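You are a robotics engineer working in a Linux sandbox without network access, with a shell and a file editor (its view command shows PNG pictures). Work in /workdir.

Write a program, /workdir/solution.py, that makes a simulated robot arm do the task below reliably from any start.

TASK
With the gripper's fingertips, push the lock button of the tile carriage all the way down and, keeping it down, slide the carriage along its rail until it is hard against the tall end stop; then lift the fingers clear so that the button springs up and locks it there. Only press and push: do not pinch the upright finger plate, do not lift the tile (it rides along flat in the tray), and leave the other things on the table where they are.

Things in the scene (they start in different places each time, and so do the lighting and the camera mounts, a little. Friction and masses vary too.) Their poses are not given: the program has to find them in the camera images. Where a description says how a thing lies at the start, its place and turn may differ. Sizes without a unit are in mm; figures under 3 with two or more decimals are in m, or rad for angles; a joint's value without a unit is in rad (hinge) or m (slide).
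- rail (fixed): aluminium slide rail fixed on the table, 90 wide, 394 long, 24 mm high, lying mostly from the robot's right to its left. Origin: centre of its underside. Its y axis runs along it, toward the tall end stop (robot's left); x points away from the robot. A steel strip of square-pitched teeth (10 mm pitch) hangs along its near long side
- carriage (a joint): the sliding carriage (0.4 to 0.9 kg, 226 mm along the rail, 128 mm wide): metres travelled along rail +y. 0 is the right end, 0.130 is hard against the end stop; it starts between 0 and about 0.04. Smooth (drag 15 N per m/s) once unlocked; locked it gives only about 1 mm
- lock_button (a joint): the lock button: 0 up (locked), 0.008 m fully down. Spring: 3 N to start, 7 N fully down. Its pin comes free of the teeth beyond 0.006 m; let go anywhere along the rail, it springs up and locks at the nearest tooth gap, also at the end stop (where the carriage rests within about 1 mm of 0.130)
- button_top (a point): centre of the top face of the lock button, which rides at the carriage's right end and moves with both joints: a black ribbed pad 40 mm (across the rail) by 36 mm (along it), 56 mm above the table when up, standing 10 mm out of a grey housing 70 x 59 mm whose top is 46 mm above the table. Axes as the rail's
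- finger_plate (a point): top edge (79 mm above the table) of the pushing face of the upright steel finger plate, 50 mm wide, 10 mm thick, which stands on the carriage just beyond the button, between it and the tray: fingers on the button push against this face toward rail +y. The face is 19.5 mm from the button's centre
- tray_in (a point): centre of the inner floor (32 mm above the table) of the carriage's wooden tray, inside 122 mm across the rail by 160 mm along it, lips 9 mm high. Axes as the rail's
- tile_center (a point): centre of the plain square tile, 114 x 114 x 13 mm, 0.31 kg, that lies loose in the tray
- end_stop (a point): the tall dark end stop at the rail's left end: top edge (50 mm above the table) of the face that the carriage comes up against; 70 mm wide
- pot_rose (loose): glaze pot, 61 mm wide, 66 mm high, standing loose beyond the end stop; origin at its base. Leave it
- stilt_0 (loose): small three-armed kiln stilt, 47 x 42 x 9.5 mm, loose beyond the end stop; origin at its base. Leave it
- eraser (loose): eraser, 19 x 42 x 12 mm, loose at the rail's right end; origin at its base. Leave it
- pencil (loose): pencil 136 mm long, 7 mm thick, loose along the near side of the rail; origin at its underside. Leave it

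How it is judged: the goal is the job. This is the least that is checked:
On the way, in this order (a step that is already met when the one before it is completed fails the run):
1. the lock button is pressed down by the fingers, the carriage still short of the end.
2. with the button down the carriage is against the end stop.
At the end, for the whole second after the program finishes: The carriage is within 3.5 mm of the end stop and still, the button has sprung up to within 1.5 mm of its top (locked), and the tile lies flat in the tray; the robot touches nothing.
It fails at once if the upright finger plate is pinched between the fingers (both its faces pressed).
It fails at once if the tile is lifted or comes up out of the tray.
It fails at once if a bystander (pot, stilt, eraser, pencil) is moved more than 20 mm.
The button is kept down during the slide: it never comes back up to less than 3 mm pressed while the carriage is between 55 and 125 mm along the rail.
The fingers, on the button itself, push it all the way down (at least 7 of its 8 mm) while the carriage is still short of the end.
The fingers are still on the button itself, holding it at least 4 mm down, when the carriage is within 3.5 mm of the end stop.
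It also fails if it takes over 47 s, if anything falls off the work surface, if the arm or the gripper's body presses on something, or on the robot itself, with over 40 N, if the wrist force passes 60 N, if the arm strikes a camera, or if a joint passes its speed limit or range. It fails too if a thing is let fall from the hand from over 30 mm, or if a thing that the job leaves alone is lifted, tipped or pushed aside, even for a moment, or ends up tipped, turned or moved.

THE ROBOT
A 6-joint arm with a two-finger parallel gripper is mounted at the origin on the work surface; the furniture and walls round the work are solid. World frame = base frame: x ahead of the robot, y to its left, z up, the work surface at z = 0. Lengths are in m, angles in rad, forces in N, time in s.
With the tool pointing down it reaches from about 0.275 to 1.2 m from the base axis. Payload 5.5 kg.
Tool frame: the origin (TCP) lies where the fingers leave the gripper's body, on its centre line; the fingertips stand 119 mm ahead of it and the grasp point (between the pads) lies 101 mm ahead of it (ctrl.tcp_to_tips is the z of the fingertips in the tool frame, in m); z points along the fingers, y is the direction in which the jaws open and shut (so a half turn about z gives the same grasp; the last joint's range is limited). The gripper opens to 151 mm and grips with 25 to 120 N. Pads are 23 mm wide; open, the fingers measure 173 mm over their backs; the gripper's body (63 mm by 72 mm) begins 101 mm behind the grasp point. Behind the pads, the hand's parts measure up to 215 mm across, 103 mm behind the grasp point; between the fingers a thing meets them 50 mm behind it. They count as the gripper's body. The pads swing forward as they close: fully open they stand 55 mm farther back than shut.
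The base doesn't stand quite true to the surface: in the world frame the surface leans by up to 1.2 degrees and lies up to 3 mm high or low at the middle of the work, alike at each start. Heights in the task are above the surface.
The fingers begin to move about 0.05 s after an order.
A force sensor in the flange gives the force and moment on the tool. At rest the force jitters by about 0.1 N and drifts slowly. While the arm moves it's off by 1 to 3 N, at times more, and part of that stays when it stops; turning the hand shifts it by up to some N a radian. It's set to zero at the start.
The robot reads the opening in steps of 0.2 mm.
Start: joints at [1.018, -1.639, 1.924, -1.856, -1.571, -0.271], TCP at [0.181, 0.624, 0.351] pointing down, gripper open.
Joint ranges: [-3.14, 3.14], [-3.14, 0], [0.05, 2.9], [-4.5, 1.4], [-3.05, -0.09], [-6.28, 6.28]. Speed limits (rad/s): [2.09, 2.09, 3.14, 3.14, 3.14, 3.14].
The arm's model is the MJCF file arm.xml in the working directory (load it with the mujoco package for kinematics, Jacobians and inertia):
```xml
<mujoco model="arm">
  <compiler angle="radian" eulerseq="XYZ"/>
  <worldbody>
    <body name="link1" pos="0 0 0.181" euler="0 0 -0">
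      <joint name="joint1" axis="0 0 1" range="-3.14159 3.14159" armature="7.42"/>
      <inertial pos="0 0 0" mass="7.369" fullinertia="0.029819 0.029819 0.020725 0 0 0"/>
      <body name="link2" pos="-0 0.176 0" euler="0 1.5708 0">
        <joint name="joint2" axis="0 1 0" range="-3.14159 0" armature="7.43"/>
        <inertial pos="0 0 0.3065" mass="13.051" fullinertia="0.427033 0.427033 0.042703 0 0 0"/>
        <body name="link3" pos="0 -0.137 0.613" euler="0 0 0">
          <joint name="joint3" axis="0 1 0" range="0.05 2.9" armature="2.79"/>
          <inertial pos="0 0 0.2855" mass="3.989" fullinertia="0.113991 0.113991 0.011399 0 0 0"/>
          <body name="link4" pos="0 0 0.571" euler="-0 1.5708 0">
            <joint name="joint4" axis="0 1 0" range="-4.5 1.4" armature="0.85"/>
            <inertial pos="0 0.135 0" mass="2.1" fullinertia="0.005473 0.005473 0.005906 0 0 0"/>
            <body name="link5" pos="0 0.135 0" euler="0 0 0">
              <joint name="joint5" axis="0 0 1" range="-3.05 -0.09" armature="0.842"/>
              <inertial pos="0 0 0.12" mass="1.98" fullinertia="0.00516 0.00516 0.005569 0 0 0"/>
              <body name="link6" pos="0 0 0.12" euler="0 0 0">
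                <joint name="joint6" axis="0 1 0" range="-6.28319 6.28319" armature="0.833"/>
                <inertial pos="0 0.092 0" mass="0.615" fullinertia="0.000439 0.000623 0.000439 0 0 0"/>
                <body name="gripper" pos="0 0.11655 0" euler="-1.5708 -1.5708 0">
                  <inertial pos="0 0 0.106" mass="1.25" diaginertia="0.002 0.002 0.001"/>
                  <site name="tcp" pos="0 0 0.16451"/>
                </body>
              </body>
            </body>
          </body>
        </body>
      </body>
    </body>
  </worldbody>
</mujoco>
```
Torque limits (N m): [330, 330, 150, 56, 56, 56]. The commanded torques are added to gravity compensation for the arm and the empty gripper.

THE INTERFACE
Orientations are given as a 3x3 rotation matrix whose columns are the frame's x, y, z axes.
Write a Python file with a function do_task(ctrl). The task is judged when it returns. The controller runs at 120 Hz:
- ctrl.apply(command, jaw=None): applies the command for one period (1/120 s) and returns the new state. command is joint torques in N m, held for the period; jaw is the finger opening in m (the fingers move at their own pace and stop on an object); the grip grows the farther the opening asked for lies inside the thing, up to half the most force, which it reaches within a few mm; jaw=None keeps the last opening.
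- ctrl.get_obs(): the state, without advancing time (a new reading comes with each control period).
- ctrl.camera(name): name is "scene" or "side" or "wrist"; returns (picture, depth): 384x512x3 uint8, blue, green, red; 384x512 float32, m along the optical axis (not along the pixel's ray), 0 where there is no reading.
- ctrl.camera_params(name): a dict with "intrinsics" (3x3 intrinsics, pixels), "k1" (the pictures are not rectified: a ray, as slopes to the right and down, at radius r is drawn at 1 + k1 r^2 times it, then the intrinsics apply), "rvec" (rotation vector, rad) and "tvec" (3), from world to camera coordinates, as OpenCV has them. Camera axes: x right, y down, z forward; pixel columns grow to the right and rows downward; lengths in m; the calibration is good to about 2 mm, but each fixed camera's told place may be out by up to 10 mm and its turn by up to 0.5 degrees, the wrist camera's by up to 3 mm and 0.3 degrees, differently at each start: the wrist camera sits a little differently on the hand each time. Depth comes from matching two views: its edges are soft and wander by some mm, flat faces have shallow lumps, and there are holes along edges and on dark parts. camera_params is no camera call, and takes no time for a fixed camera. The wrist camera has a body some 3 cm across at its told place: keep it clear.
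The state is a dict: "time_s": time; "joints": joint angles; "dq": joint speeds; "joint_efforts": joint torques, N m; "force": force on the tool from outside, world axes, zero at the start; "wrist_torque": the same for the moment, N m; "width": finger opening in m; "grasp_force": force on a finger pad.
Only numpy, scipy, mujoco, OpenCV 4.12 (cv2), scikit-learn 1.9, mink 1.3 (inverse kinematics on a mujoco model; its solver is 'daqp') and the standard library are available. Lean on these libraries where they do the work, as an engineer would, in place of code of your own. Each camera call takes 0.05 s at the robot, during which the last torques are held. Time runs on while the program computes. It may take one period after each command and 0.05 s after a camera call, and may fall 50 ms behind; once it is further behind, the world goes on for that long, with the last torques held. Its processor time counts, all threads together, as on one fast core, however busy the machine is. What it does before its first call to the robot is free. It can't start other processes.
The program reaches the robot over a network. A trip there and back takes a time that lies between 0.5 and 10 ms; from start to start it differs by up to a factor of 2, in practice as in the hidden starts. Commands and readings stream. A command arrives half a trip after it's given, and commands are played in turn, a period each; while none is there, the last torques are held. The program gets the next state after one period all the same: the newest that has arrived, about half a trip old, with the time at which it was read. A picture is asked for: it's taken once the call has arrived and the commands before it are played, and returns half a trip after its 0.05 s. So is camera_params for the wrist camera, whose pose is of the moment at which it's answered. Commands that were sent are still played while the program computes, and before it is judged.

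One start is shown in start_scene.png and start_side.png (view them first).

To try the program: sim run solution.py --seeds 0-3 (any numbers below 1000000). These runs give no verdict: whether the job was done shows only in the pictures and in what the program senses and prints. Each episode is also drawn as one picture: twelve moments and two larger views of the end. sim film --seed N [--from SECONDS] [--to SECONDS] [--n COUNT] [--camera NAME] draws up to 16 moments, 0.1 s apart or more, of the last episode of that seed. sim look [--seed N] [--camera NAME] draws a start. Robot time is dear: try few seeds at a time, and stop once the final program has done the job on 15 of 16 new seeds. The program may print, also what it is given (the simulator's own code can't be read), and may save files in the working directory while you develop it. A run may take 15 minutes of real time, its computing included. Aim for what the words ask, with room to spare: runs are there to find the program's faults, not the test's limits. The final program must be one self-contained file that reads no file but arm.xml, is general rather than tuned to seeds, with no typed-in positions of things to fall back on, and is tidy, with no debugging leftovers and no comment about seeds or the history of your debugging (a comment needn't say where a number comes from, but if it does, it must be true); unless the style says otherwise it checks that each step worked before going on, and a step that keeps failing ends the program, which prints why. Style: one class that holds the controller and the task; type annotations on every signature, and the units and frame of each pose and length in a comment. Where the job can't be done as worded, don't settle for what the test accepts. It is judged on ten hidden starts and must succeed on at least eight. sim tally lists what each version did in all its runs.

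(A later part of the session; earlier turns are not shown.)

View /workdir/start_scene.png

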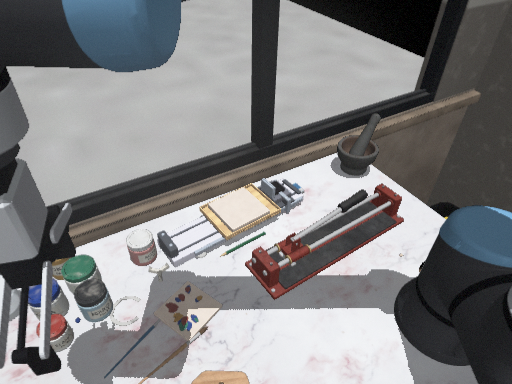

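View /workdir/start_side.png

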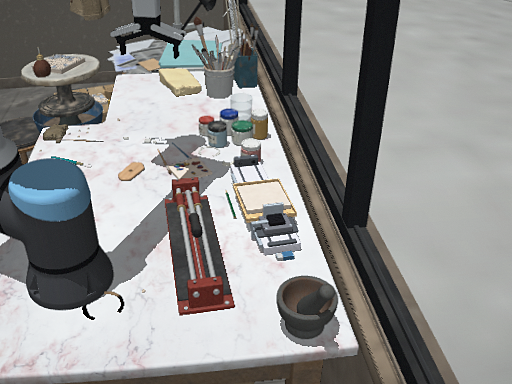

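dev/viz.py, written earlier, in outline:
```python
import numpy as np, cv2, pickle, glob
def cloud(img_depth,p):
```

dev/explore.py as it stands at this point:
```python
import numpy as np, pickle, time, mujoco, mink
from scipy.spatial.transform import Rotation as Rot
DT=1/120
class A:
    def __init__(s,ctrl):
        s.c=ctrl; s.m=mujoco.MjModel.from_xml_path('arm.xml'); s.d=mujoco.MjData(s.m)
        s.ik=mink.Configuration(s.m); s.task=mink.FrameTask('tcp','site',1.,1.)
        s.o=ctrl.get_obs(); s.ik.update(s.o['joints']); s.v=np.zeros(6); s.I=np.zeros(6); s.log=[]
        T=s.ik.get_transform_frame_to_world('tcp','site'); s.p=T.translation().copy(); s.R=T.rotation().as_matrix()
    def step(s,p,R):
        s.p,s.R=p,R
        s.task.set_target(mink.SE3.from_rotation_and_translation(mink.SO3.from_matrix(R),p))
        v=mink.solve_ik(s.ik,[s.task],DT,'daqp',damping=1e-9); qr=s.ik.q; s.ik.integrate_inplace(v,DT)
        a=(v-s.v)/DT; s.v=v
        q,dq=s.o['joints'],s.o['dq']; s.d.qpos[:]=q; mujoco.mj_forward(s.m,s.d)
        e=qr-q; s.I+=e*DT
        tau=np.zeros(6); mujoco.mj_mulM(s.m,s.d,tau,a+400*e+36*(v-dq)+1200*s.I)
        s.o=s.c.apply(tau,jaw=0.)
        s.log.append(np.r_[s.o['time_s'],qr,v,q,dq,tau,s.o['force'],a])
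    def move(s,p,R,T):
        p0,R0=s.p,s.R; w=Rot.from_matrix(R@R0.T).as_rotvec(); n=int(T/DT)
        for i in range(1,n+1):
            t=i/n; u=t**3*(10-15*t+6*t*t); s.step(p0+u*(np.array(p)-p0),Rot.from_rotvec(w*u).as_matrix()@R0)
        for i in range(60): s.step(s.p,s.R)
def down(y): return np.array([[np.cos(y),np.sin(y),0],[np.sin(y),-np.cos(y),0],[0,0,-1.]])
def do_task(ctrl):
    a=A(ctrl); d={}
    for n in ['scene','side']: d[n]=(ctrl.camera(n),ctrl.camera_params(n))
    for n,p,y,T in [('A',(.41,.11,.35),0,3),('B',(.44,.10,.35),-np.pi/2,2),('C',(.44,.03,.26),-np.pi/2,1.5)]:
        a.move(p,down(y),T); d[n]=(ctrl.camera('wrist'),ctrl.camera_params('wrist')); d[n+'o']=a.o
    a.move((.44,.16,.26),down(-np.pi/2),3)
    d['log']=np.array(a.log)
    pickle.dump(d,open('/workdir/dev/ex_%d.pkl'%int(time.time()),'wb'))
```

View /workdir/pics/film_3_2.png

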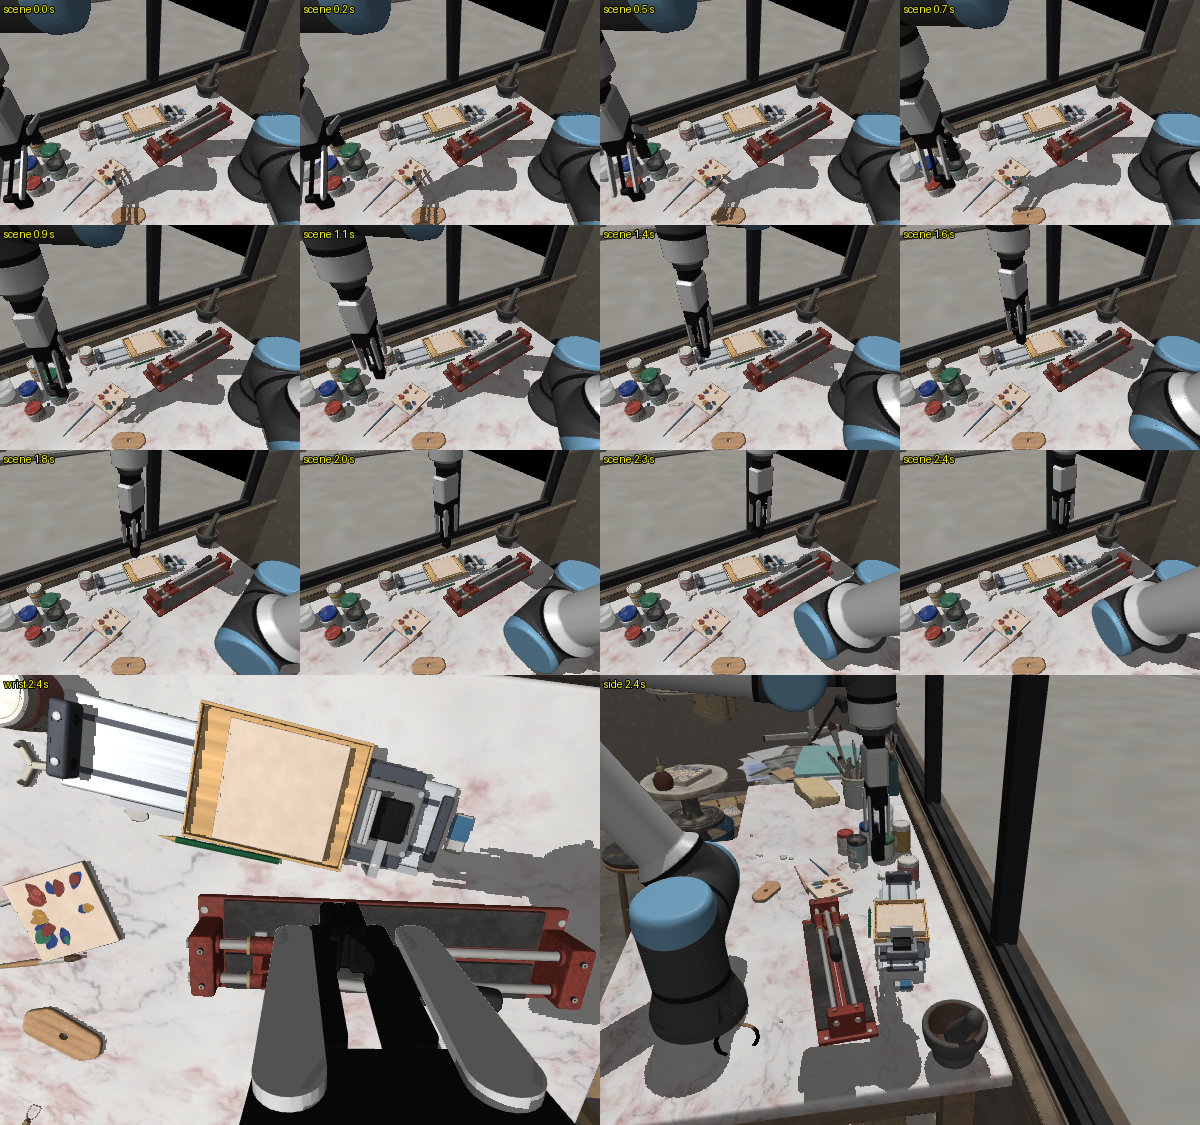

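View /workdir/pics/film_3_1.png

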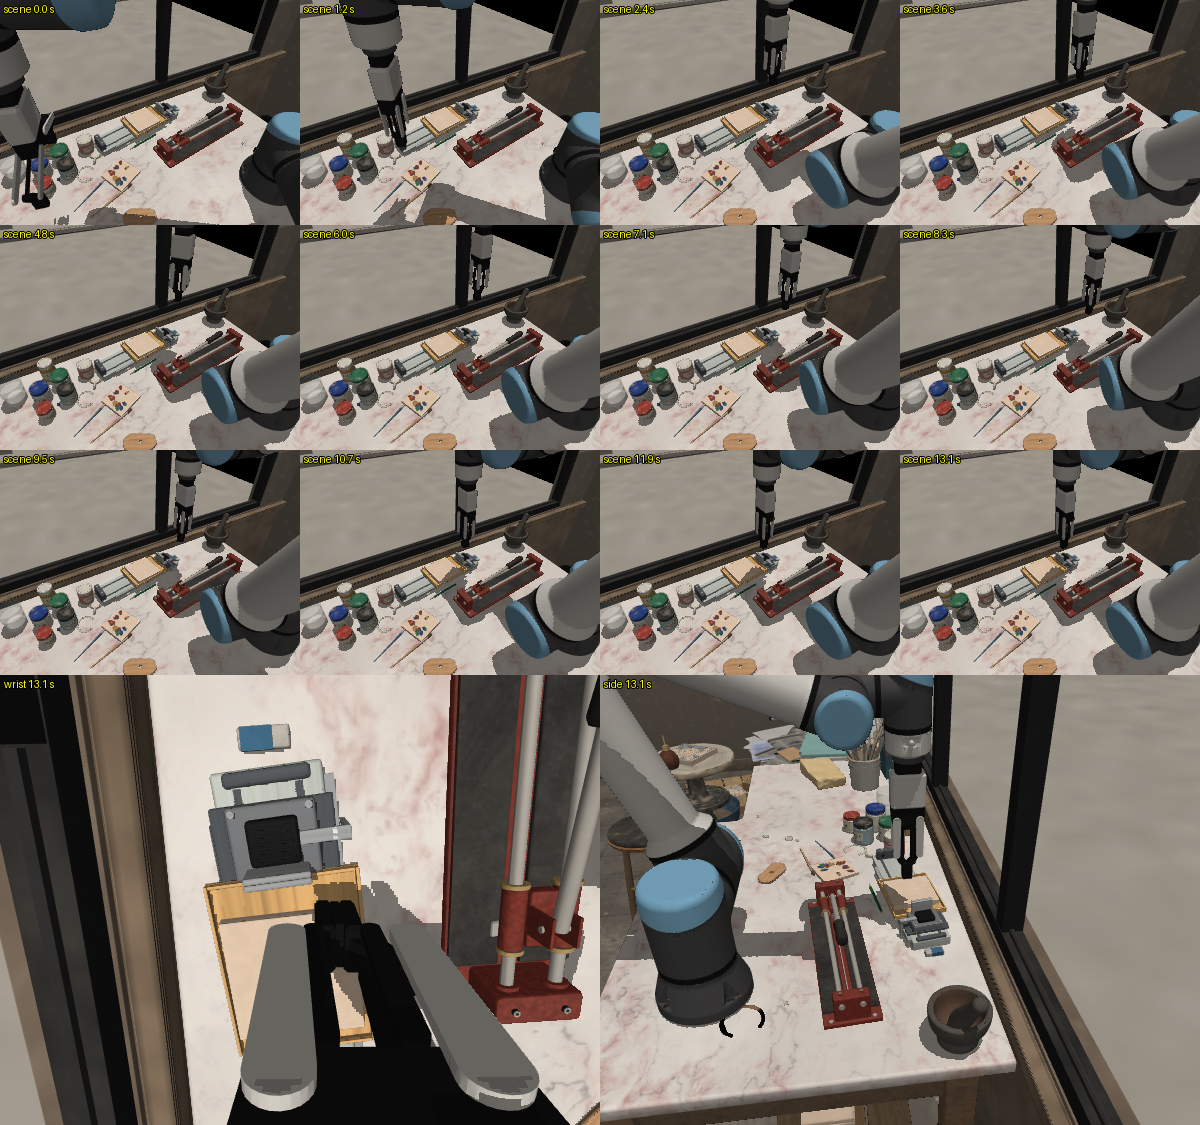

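```bash
cd /workdir; sim film --seed 2 --from 1.3 --to 2.42 --n 12 --camera wrist; python -c "import matplotlib" ; cat > dev/plot.py <<'E'
import numpy as np, cv2
def plot(panels,fn,W=1400,H=170):
    ims=[]
    cols=[(255,0,0),(0,150,0),(0,0,255),(200,150,0),(200,0,200),(0,150,200)]
    for name,t,Y in panels:
        Y=np.asarray(Y).reshape(len(t),-1); im=np.full((H,W,3),255,np.uint8); lo,hi=Y.min(),Y.max()+1e-12
        X=lambda t_:(t_-t[0])/(t[-1]-t[0])*(W-1)
        for s in np.arange(np.ceil(t[0]),t[-1]): cv2.line(im,(int(X(s)),0),(int(X(s)),H),(225,225,225)); cv2.putText(im,'%d'%s,(int(X(s)),H-3),0,.35,(0,0,0))
        z=int((H-1)*(hi)/(hi-lo)); cv2.line(im,(0,z),(W,z),(180,180,180))
        for k in range(Y.shape[1]): cv2.polylines(im,[np.c_[X(t),(H-1)*(hi-Y[:,k])/(hi-lo)].astype(np.int32)],False,cols[k%6])
        cv2.putText(im,'%s [%.4g, %.4g]'%(name,lo,hi),(5,14),0,.5,(0,0,0)); im[-1]=0; ims.append(im)
    cv2.imwrite(fn,np.vstack(ims))
E
python - <<'E'
import sys; sys.path.insert(0,'dev')
from plot import *; import pickle,glob
d=pickle.load(open(sorted(glob.glob('dev/ex_*'))[0],'rb')); L=d['log']; t=L[:,0]
plot([('e',t,L[:,1:7]-L[:,13:19]),('v',t,L[:,7:13]),('dq',t,L[:,19:25]),('tau123',t,L[:,25:28]),('tau456',t,L[:,28:31]),('F',t,L[:,31:34]),('dt',t[1:],np.diff(t))],'dev/p.png')
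cv2.imwrite('dev/w.png',np.vstack([np.hstack([d[n][0][0],cv2.applyColorMap(np.clip((d[n][0][1]-.2)/.3*255,0,255).astype(np.uint8),cv2.COLORMAP_TURBO)]) for n in 'ABC']))
E
```

View /workdir/dev/p.png

View /workdir/dev/w.png

```text
picture: /workdir/pics/part_0_2.png
Traceback (most recent call last):
  File "<string>", line 1, in <module>
    import matplotlib
ModuleNotFoundError: No module named 'matplotlib'
```

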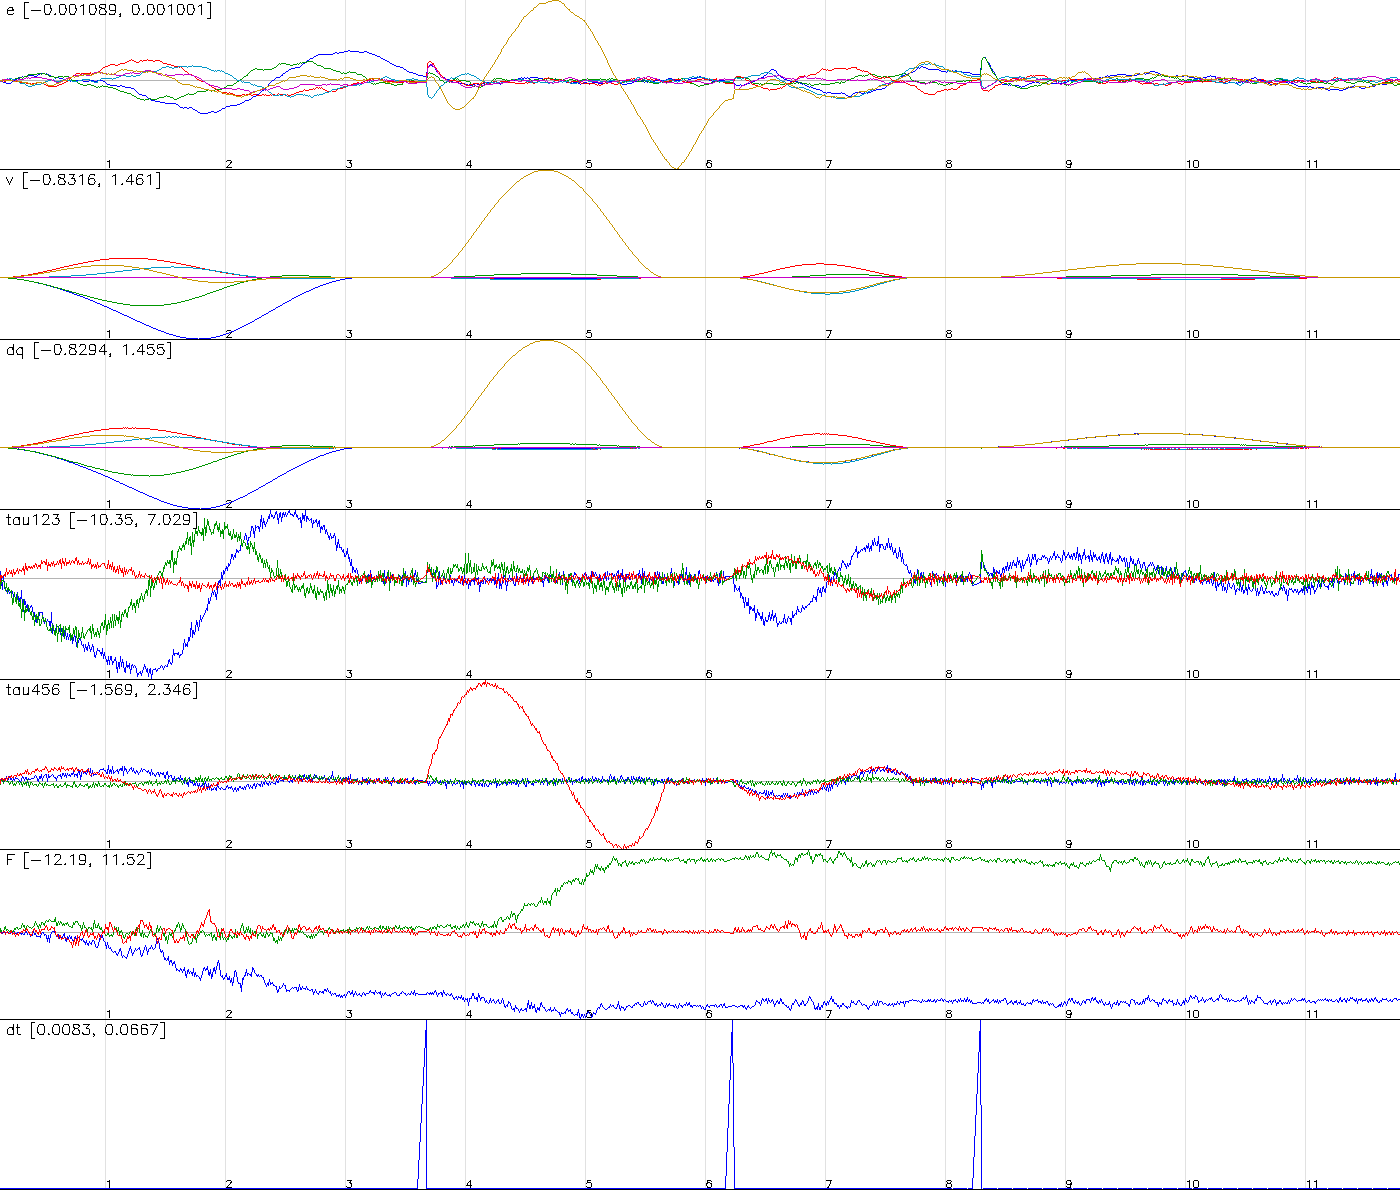

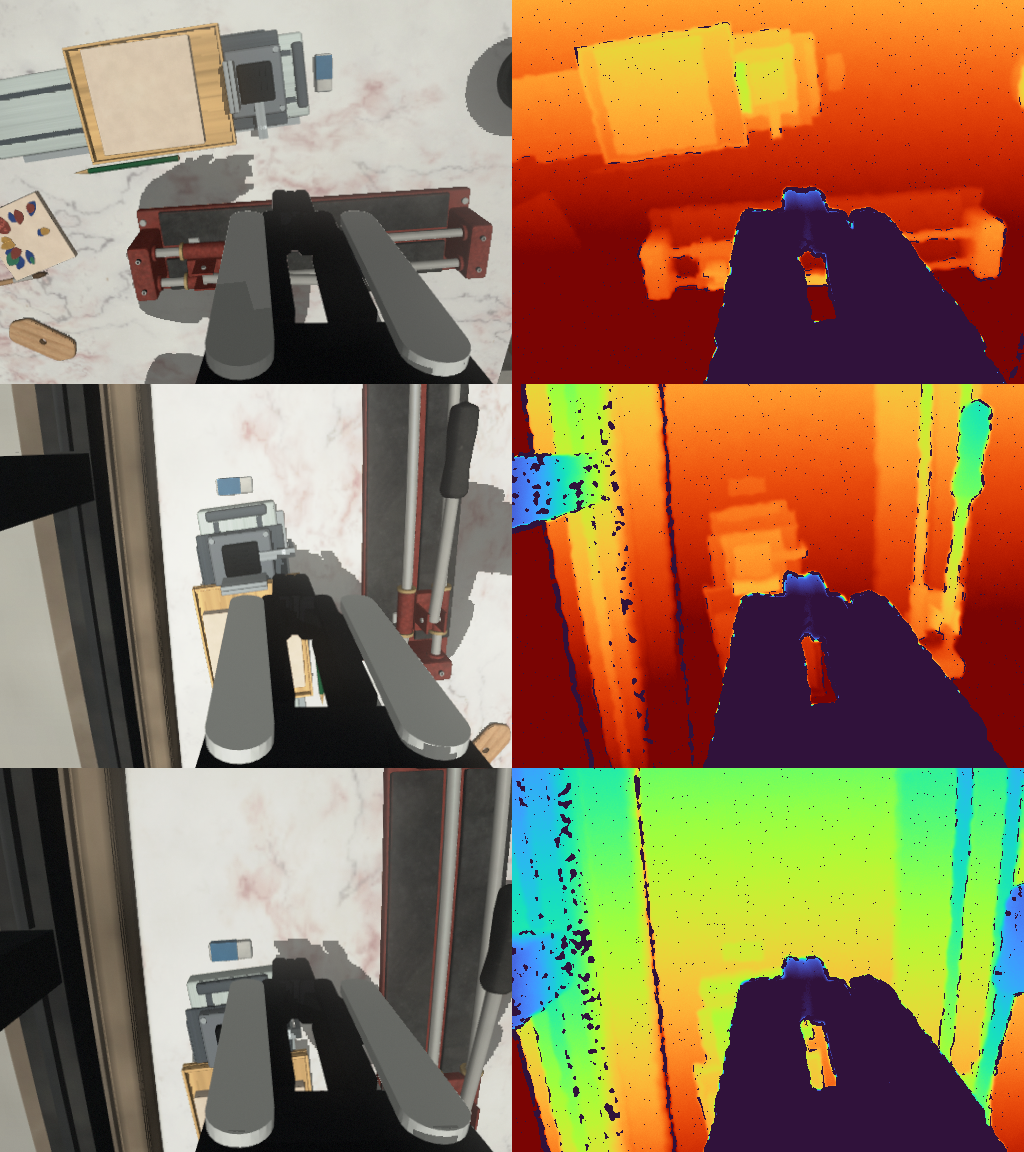

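View /workdir/pics/part_0_2.png

```bash
cd /workdir; sim film --seed 2 --from 2.1 --to 2.42 --n 4 --camera side; python - <<'E'
import sys; sys.path.insert(0,'dev')
from viz import *
import mujoco
d=pickle.load(open(sorted(glob.glob('dev/ex_*'))[0],'rb')); L=d['log']
m=mujoco.MjModel.from_xml_path('arm.xml');da=mujoco.MjData(m)
for t in (1.8,2.0,2.2,2.42,3.2,6,8,11):
    i=np.searchsorted(L[:,0],t); da.qpos[:]=L[i,13:19]; mujoco.mj_forward(m,da); print(t,da.qpos.round(2),da.site_xpos[0].round(3),da.xpos[3:].round(2).tolist())
out=[]
for n in ['scene','side','B','A']:
    P,ok,c=cloud(*d[n]); print(n,c); out.append(top(P,ok,d[n][0][0],.2,.75,-.35,.5,.0014,-.01,.12))
    p=P[ok]; p=p[(p[:,2]>.15)&(p[:,0]>.5)&(abs(p[:,1]-.1)<.25)]
    if len(p): print(np.percentile(p[:,0],[0,1,5,50]))
cv2.imwrite('dev/top.png',np.vstack(out))
E
```

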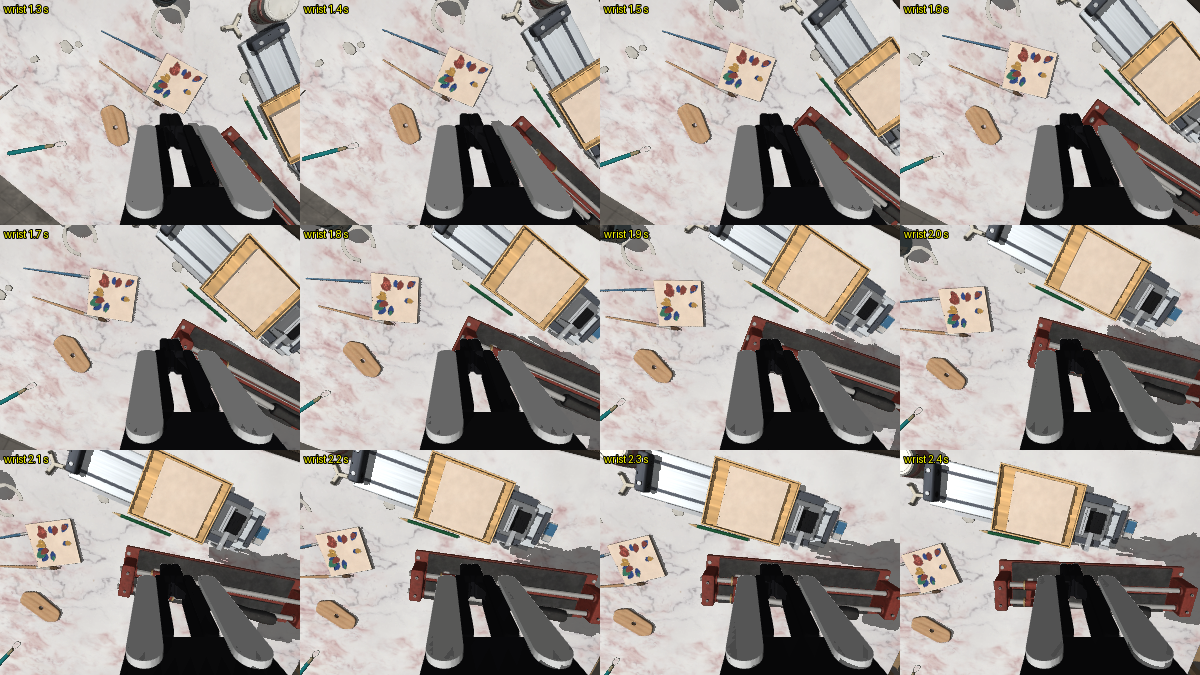

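```text
picture: /workdir/pics/part_1_2.png
1.8 [ 0.36 -2.03  2.21 -1.75 -1.57 -0.13] [0.321 0.309 0.35 ] [[-0.27, -0.06, 0.73], [0.26, 0.14, 0.63], [0.21, 0.27, 0.63], [0.32, 0.31, 0.63], [0.32, 0.31, 0.51]]
2.0 [ 0.2  -2.07  2.22 -1.73 -1.57 -0.15] [0.348 0.249 0.35 ] [[-0.29, -0.02, 0.72], [0.26, 0.09, 0.63], [0.23, 0.23, 0.63], [0.35, 0.25, 0.63], [0.35, 0.25, 0.51]]
2.2 [ 0.06 -2.09  2.23 -1.72 -1.57 -0.16] [0.371 0.198 0.35 ] [[-0.3, 0.02, 0.71], [0.26, 0.06, 0.63], [0.25, 0.19, 0.63], [0.37, 0.2, 0.63], [0.37, 0.2, 0.51]]
2.42 [-0.05 -2.09  2.23 -1.72 -1.57 -0.16] [0.391 0.153 0.35 ] [[-0.3, 0.06, 0.71], [0.26, 0.02, 0.63], [0.27, 0.16, 0.63], [0.39, 0.15, 0.63], [0.39, 0.15, 0.51]]
3.2 [-0.16 -2.08  2.23 -1.72 -1.57 -0.16] [0.41 0.11 0.35] [[-0.29, 0.09, 0.72], [0.27, -0.0, 0.63], [0.29, 0.13, 0.63], [0.41, 0.11, 0.63], [0.41, 0.11, 0.51]]
6 [-0.17 -2.02  2.2  -1.75 -1.57  1.4 ] [0.44 0.1  0.35] [[-0.25, 0.08, 0.73], [0.3, -0.01, 0.63], [0.32, 0.12, 0.63], [0.44, 0.1, 0.63], [0.44, 0.1, 0.51]]
8 [-0.34 -1.99  2.35 -1.93 -1.57  1.23] [0.44 0.03 0.26] [[-0.22, 0.12, 0.74], [0.28, -0.06, 0.54], [0.33, 0.07, 0.54], [0.44, 0.03, 0.54], [0.44, 0.03, 0.42]]
11 [-0.03 -1.93  2.31 -1.95 -1.57  1.54] [0.44  0.159 0.26 ] [[-0.21, 0.05, 0.76], [0.32, 0.03, 0.54], [0.32, 0.16, 0.54], [0.44, 0.16, 0.54], [0.44, 0.16, 0.42]]
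scene [-0.15887585  0.56253502  0.67139122]
[0.62373769 0.62550624 0.62709802 0.63259892]
side [ 0.2832917  -0.89179972  0.80100693]
[0.61996197 0.62184887 0.6233071  0.63865654]
B [0.46158842 0.0159544  0.45486924]
[0.50006073 0.62429551 0.62479299 0.62597605]
A [0.49408237 0.13151314 0.45497239]
```

View /workdir/pics/part_1_2.png

```bash
cd /workdir; python - <<'E'
s=open('dev/explore.py').read()
s=s[:s.index('def do_task')]
s=s.replace("s.o['force'],a])","s.o['force'],a,s.o['wrist_torque'],s.o['width'],s.o['grasp_force']])\n        if 2.1<s.o['time_s']<2.6: print(round(s.o['time_s'],3),s.o['force'].round(1),s.o['wrist_torque'].round(2),(1e3*e).round(1),(v-dq).round(3),s.o['width'],flush=True)\n        if len(s.log)%10==0 and s.o['time_s']<2.6: np.save('/workdir/dev/l2.npy',np.array(s.log))")
s+='''def do_task(ctrl):
    a=A(ctrl); d={}
    for n in ['scene','side']: d[n]=(ctrl.camera(n),ctrl.camera_params(n))
    print(ctrl.camera_params('wrist'))
    pickle.dump(d,open('/workdir/dev/s2.pkl','wb'))
    a.move((.41,.11,.35),down(0),3)
'''
open('dev/explore2.py','w').write(s)
E
sim run dev/explore2.py --seeds 2
```

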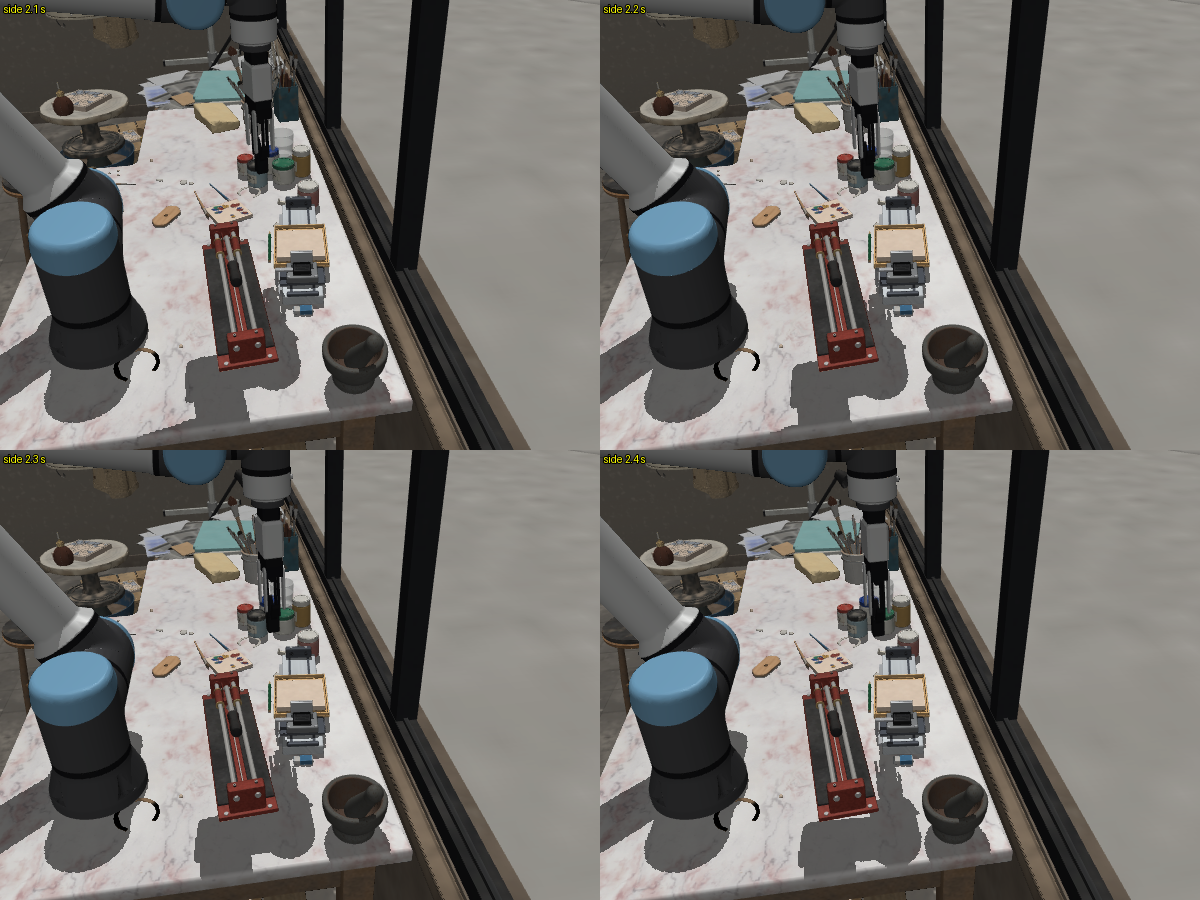

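```text
seed 2: stopped at 3.10 s: the force at the wrist passed 60 N (3.1 s)
  peaks (forces smoothed over 0.04 s; joint_speed as a share of its limit): {'wrist_N': 61.07, 'joint_speed': 0.4}
  printed:
    {'intrinsics': array([[381.04371414,   0.        , 258.33711087],
           [  0.        , 381.04371414, 189.06736333],
           [  0.        ,   0.        ,   1.        ]]), 'k1': -0.06269454024319453, 'rvec': array([-2.79703053,  0.39700879,  0.06357883]), 'tvec': array([0.0216916 , 0.55425779, 0.6617324 ])}
    2.108 [ 3.1 -4.2 -3. ] [-0.39 -0.83 -0.04] [-0.3 -0.2 -0.5 -0.1 -0.1 -0.2] [-0.007  0.02   0.002  0.001 -0.004  0.001] 0.0
    2.117 [ 3.5 -0.1 21.7] [ 0.15 -1.31 -0.04] [-0.2 -0.   0.   0.1 -0.1 -0.2] [ 0.008 -0.039 -0.135 -0.062  0.002  0.001] 0.0
    2.125 [-6.7  0.3  1.6] [ 0.27  0.68 -0.03] [-0.3  0.2  0.2  0.2 -0.1 -0.2] [ 0.009 -0.017 -0.005 -0.003  0.004 -0.   ] -0.0
    2.133 [ -7.7  -2.  -23.4] [-0.31  1.25 -0.04] [-0.3  0.1 -0.3 -0.1 -0.1 -0.2] [-0.006  0.048  0.134  0.063 -0.001 -0.   ] 0.0
    2.142 [ 2.3 -3.8 -2. ] [-0.43 -0.8  -0.03] [-0.2 -0.2 -0.5 -0.2 -0.1 -0.2] [-0.007  0.022  0.005 -0.003 -0.005  0.003] 0.0
    2.15 [ 3.4 -1.4 22.9] [ 0.13 -1.38 -0.04] [-0.2 -0.   0.   0.1 -0.1 -0.1] [ 0.008 -0.044 -0.14  -0.067  0.003  0.002] 0.0
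    2.158 [-6.1  0.4  2.5] [ 0.28  0.66 -0.04] [-0.3  0.2  0.2  0.1 -0.1 -0.1] [ 0.01  -0.017 -0.01  -0.002  0.003 -0.001] -0.0
    2.167 [ -8.5  -2.3 -23.8] [-0.29  1.31 -0.05] [-0.3  0.1 -0.3 -0.1 -0.1 -0.1] [-0.005  0.048  0.141  0.065 -0.002 -0.001] -0.0
    2.175 [ 2.5 -2.6 -2.9] [-0.46 -0.78 -0.03] [-0.2 -0.2 -0.5 -0.2 -0.1 -0.1] [-0.007  0.022  0.009  0.    -0.006 -0.   ] 0.0
    2.183 [ 4.9  1.1 24.5] [ 0.12 -1.48 -0.04] [-0.2 -0.   0.   0.1 -0.1 -0.1] [ 0.008 -0.046 -0.146 -0.07   0.003  0.004] 0.0
    2.192 [-6.5  1.4  3.3] [ 0.3   0.64 -0.04] [-0.2  0.2  0.2  0.1 -0.1 -0.1] [ 0.011 -0.018 -0.011 -0.003  0.004  0.003] -0.0
    2.2 [ -8.9  -1.5 -25.9] [-0.27  1.41 -0.05] [-0.2  0.1 -0.3 -0.1 -0.1 -0.1] [-0.005  0.051  0.148  0.071 -0.001  0.   ] -0.0
    2.208 [ 2.1 -2.5 -3.7] [-0.51 -0.77 -0.05] [-0.2 -0.1 -0.5 -0.2 -0.1 -0.1] [-0.007  0.025  0.012  0.001 -0.005  0.001] 0.0
    2.217 [ 4.6 -0.4 25. ] [ 0.08 -1.56 -0.05] [-0.2  0.   0.1  0.1 -0.1 -0.1] [ 0.007 -0.046 -0.152 -0.073  0.001 -0.   ] 0.0
    2.225 [-6.6  1.4  3. ] [ 0.35  0.64 -0.04] [-0.2  0.3  0.2  0.1 -0.1 -0.1] [ 0.011 -0.022 -0.015 -0.005  0.004  0.001] -0.0
    2.233 [ -9.5  -1.4 -26.8] [-0.22  1.49 -0.05] [-0.2  0.1 -0.3 -0.2 -0.1 -0.1] [-0.003  0.051  0.156  0.073 -0.001  0.   ] -0.0
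    2.242 [ 1.4 -3.7 -3.8] [-0.56 -0.78 -0.05] [-0.1 -0.2 -0.5 -0.3 -0.1 -0.1] [-0.007  0.026  0.014  0.005 -0.005  0.001] 0.0
    2.25 [ 3.9 -2.1 27. ] [ 0.02 -1.67 -0.04] [-0.1 -0.   0.   0.  -0.1 -0.1] [ 0.009 -0.049 -0.161 -0.076 -0.     0.002] 0.0
    2.258 [-6.7  0.6  4.2] [ 0.39  0.64 -0.05] [-0.2  0.3  0.2  0.1 -0.1 -0.1] [ 0.011 -0.025 -0.019 -0.007  0.002 -0.   ] -0.0
    2.267 [ -8.6  -2.5 -27.8] [-0.19  1.6  -0.04] [-0.2  0.1 -0.4 -0.2 -0.1 -0.1] [-0.001  0.053  0.161  0.074 -0.001 -0.001] -0.0
    2.275 [ 3.1 -4.9 -4.6] [-0.59 -0.78 -0.05] [-0.1 -0.2 -0.6 -0.3 -0.1 -0.1] [-0.008  0.029  0.018  0.004 -0.004  0.001] 0.0
    2.283 [ 6.8 -2.1 27.8] [-0.01 -1.76 -0.05] [-0.1  0.   0.  -0.  -0.1 -0.1] [ 0.008 -0.052 -0.167 -0.081  0.003  0.001] 0.0
    2.292 [-5.6  1.3  4.2] [ 0.44  0.65 -0.02] [-0.2  0.3  0.2  0.1 -0.1 -0.1] [ 0.013 -0.027 -0.023 -0.009  0.005  0.002] -0.0
    2.3 [ -9.   -2.  -28.7] [-0.16  1.68 -0.04] [-0.2  0.2 -0.4 -0.2 -0.1 -0.1] [-0.004  0.058  0.169  0.081 -0.001  0.002] -0.0
    2.308 [ 3.  -4.6 -5.2] [-0.65 -0.76 -0.06] [-0.1 -0.1 -0.6 -0.3 -0.1 -0.1] [-0.007  0.033  0.023  0.008 -0.005  0.001] 0.0
    2.317 [ 6.  -1.8 29.2] [-0.04 -1.85 -0.05] [-0.1  0.1  0.   0.  -0.1 -0.1] [ 0.009 -0.053 -0.175 -0.081  0.002  0.002] 0.0
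    2.325 [-6.5  1.3  5.4] [ 0.46  0.62 -0.04] [-0.2  0.4  0.3  0.1 -0.1 -0.1] [ 0.015 -0.029 -0.027 -0.01   0.005  0.003] -0.0
    2.333 [-10.1  -1.5 -30.4] [-0.13  1.77 -0.03] [-0.2  0.2 -0.4 -0.2 -0.1 -0.1] [-0.005  0.059  0.178  0.083 -0.     0.002] -0.0
    2.342 [ 2.2 -4.9 -6.2] [-0.67 -0.75 -0.02] [-0.1 -0.1 -0.6 -0.3 -0.1 -0.1] [-0.008  0.034  0.028  0.01  -0.004  0.002] 0.0
    2.35 [ 6.3 -1.2 30.8] [-0.08 -1.95 -0.03] [-0.1  0.1  0.  -0.  -0.1 -0.1] [ 0.008 -0.056 -0.181 -0.087  0.001  0.   ] 0.0
    2.358 [-6.9  1.8  6.5] [ 0.5   0.61 -0.03] [-0.1  0.4  0.3  0.1 -0.1 -0.1] [ 0.014 -0.03  -0.031 -0.011  0.005  0.   ] -0.0
    2.367 [-11.4  -1.1 -31.1] [-0.09  1.86 -0.03] [-0.2  0.2 -0.3 -0.2 -0.1 -0.1] [-0.005  0.058  0.187  0.087 -0.001  0.003] -0.0
    2.375 [ 1.3 -5.  -7.2] [-0.7  -0.74 -0.05] [-0.1 -0.1 -0.6 -0.4 -0.1 -0.1] [-0.008  0.033  0.033  0.013 -0.005  0.001] 0.0
    2.383 [ 5.6 -2.4 31.9] [-0.11 -2.08 -0.04] [-0.   0.1  0.1 -0.  -0.1 -0.1] [ 0.011 -0.058 -0.191 -0.092 -0.    -0.   ] 0.0
    2.392 [-7.3  1.7  7.3] [ 0.52  0.59 -0.03] [-0.1  0.4  0.4  0.1 -0.1 -0.1] [ 0.017 -0.033 -0.035 -0.016  0.004  0.   ] -0.0
    2.4 [-12.5  -1.2 -32.4] [-0.06  2.   -0.02] [-0.1  0.2 -0.3 -0.3 -0.2 -0.1] [-0.002  0.062  0.191  0.092 -0.001 -0.   ] -0.0
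    2.408 [ 1.2 -4.5 -7.8] [-0.74 -0.73 -0.05] [-0.  -0.1 -0.7 -0.4 -0.1 -0.1] [-0.009  0.038  0.034  0.013 -0.002  0.001] 0.0
    2.417 [ 5.9 -1.8 33.3] [-0.18 -2.18 -0.04] [ 0.   0.1  0.  -0.  -0.1 -0.1] [ 0.008 -0.061 -0.199 -0.093  0.001  0.002] 0.0
    2.425 [-7.2  2.9  8.6] [ 0.59  0.58 -0.05] [-0.1  0.4  0.4  0.1 -0.1 -0.1] [ 0.015 -0.036 -0.041 -0.015  0.006  0.002] -0.0
    2.433 [-13.   -1.2 -34.1] [ 0.01  2.09 -0.04] [-0.1  0.3 -0.4 -0.3 -0.1 -0.1] [-0.003  0.064  0.203  0.095 -0.     0.001] -0.0
    2.442 [ 0.9 -6.  -8.8] [-0.79 -0.71 -0.04] [ 0.  -0.1 -0.7 -0.4 -0.1 -0.1] [-0.009  0.04   0.042  0.017 -0.005  0.001] 0.0
    2.45 [ 7.4 -2.7 34.5] [-0.22 -2.29 -0.05] [ 0.1  0.1  0.  -0.  -0.1 -0. ] [ 0.009 -0.062 -0.205 -0.099  0.001  0.002] 0.0
    2.458 [-7.3  1.3  8.8] [ 0.61  0.57 -0.04] [-0.   0.5  0.4  0.1 -0.1 -0. ] [ 0.02  -0.039 -0.043 -0.018  0.004  0.002] -0.0
    2.467 [-12.8  -1.4 -36. ] [ 0.05  2.2  -0.04] [-0.   0.3 -0.3 -0.3 -0.1 -0. ] [-0.003  0.065  0.21   0.098 -0.003  0.001] -0.0
    2.475 [  1.3  -6.3 -10. ] [-0.83 -0.7  -0.05] [ 0.1 -0.1 -0.7 -0.5 -0.1 -0. ] [-0.011  0.042  0.047  0.018 -0.003  0.002] 0.0
    2.483 [ 7.9 -2.9 36. ] [-0.25 -2.4  -0.05] [ 0.1  0.1  0.  -0.1 -0.1 -0. ] [ 0.01  -0.064 -0.215 -0.104  0.002  0.001] 0.0
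    2.492 [-7.2  2.3 10. ] [ 0.64  0.56 -0.04] [ 0.   0.5  0.4  0.1 -0.1  0. ] [ 0.018 -0.042 -0.051 -0.021  0.006  0.001] -0.0
    2.5 [-13.4  -1.  -37. ] [ 0.1   2.32 -0.05] [-0.   0.3 -0.4 -0.3 -0.1  0. ] [-0.005  0.066  0.218  0.107 -0.     0.001] -0.0
    2.508 [  2.4  -6.  -10.4] [-0.86 -0.7  -0.06] [ 0.1 -0.1 -0.8 -0.5 -0.1  0. ] [-0.011  0.043  0.051  0.023 -0.005  0.001] 0.0
    2.517 [ 8.6 -3.3 37.6] [-0.31 -2.52 -0.05] [ 0.1  0.1 -0.  -0.1 -0.1  0. ] [ 0.009 -0.067 -0.226 -0.106  0.003  0.   ] 0.0
    2.525 [-7.1  2.1 11.4] [ 0.68  0.55 -0.03] [ 0.   0.5  0.4  0.1 -0.1  0. ] [ 0.018 -0.045 -0.055 -0.024  0.006  0.002] -0.0
    2.533 [-14.   -0.3 -38.1] [ 0.15  2.43 -0.04] [ 0.   0.3 -0.4 -0.3 -0.1  0. ] [-0.003  0.071  0.229  0.106 -0.001  0.   ] -0.0
    2.542 [  2.   -6.3 -11.3] [-0.89 -0.67 -0.04] [ 0.1 -0.1 -0.8 -0.5 -0.1  0. ] [-0.011  0.05   0.059  0.024 -0.006  0.001] 0.0
    2.55 [ 8.5 -3.7 39.5] [-0.36 -2.64 -0.05] [ 0.2  0.1  0.  -0.1 -0.   0. ] [ 0.011 -0.07  -0.233 -0.109  0.001  0.   ] 0.0
    2.558 [-6.7  2.4 12.9] [ 0.71  0.52 -0.04] [ 0.1  0.5  0.5  0.2 -0.1  0. ] [ 0.021 -0.05  -0.063 -0.024  0.006  0.002] -0.0
    2.567 [-14.3  -0.7 -39.2] [ 0.19  2.54 -0.05] [ 0.1  0.4 -0.4 -0.3 -0.1  0. ] [-0.005  0.072  0.238  0.113  0.001  0.001] -0.0
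    2.575 [  1.9  -6.3 -11.9] [-0.94 -0.65 -0.05] [ 0.2 -0.1 -0.8 -0.5 -0.   0. ] [-0.015  0.052  0.066  0.027 -0.006  0.001] 0.0
    2.583 [ 9.4 -3.4 40.9] [-0.4  -2.76 -0.05] [ 0.2  0.1  0.  -0.1 -0.   0. ] [ 0.011 -0.072 -0.242 -0.116  0.     0.001] 0.0
    2.592 [-6.7  3.  14. ] [ 0.78  0.49 -0.04] [ 0.1  0.5  0.5  0.2 -0.   0. ] [ 0.022 -0.053 -0.068 -0.029  0.007  0.001] -0.0
seed 2 drawn, picture: /workdir/pics/film_4_2.png
1 run
```

```bash
cd /workdir; cat > dev/ortho.py <<'E'
import sys; sys.path.insert(0,'dev')
from viz import *
d=pickle.load(open(sorted(glob.glob('dev/ex_*'))[0],'rb'))
P,ok,c=cloud(*d['A']); img=d['A'][0][0]
p=P[ok]; m=abs(p[:,2])<.012
for _ in range(5):
    co=np.linalg.lstsq(np.c_[p[m,:2],np.ones(m.sum())],p[m,2],rcond=None)[0]; r=p[:,2]-np.c_[p[:,:2],np.ones(len(p))]@co; m=abs(r)<.003
print(co,r[m].std())
h=P[...,2]-P[...,0]*co[0]-P[...,1]*co[1]-co[2]
hc=cv2.applyColorMap(np.clip(h/.085*255,0,255).astype(np.uint8),cv2.COLORMAP_TURBO); hc[~ok]=0
f=lambda x:cv2.resize(x[10:190,:350],None,fx=4,fy=4,interpolation=cv2.INTER_NEAREST)
cv2.imwrite('dev/w.png',np.vstack([f(img),f(hc)]))
for n,(u,v) in dict(btn=(256,82),tile=(140,95),rail=(40,110),hous=(280,80),plate=(228,88),tray=(210,80)).items(): print(n,P[v,u],h[v,u],img[v,u])
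for n in ['scene','side']:
    P,ok,c=cloud(*d[n]);p=P[ok];p=p[(p[:,0]>.15)&(p[:,0]<.6)&(abs(p[:,1]-.1)<.4)]; m=abs(p[:,2])<.025
    for th in (.01,.006,.004,.004,.004):
        co=np.linalg.lstsq(np.c_[p[m,:2],np.ones(m.sum())],p[m,2],rcond=None)[0]; r=p[:,2]-np.c_[p[:,:2],np.ones(len(p))]@co; m=abs(r)<th
    print(n,co,r[m].std(),m.mean())
E
python dev/ortho.py
```

View /workdir/dev/w.png

```text
[ 0.00691497  0.00299056 -0.00656703] 0.0009788221219182744
btn [0.47716826 0.13360007 0.05347412] 0.056342005171117614 [53 56 57]
tile [0.46409576 0.25661188 0.04401459] 0.04660499714175885 [176 201 216]
rail [0.44717599 0.38215948 0.0204977 ] 0.022829646855812936 [182 190 180]
hous [0.47879272 0.10858674 0.04345404] 0.046385493486209343 [126 126 122]
plate [0.47241815 0.16071564 0.07418939] 0.07700903741428197 [157 161 157]
tray [0.47836139 0.18351827 0.02867779] 0.031388140149977366 [114 166 202]
scene [ 0.01206377  0.00756464 -0.01622368] 0.0017855599712358885 0.5118206132390868
side [ 0.00667652  0.00488142 -0.00934701] 0.0020086187592488823 0.4471903907220765
```

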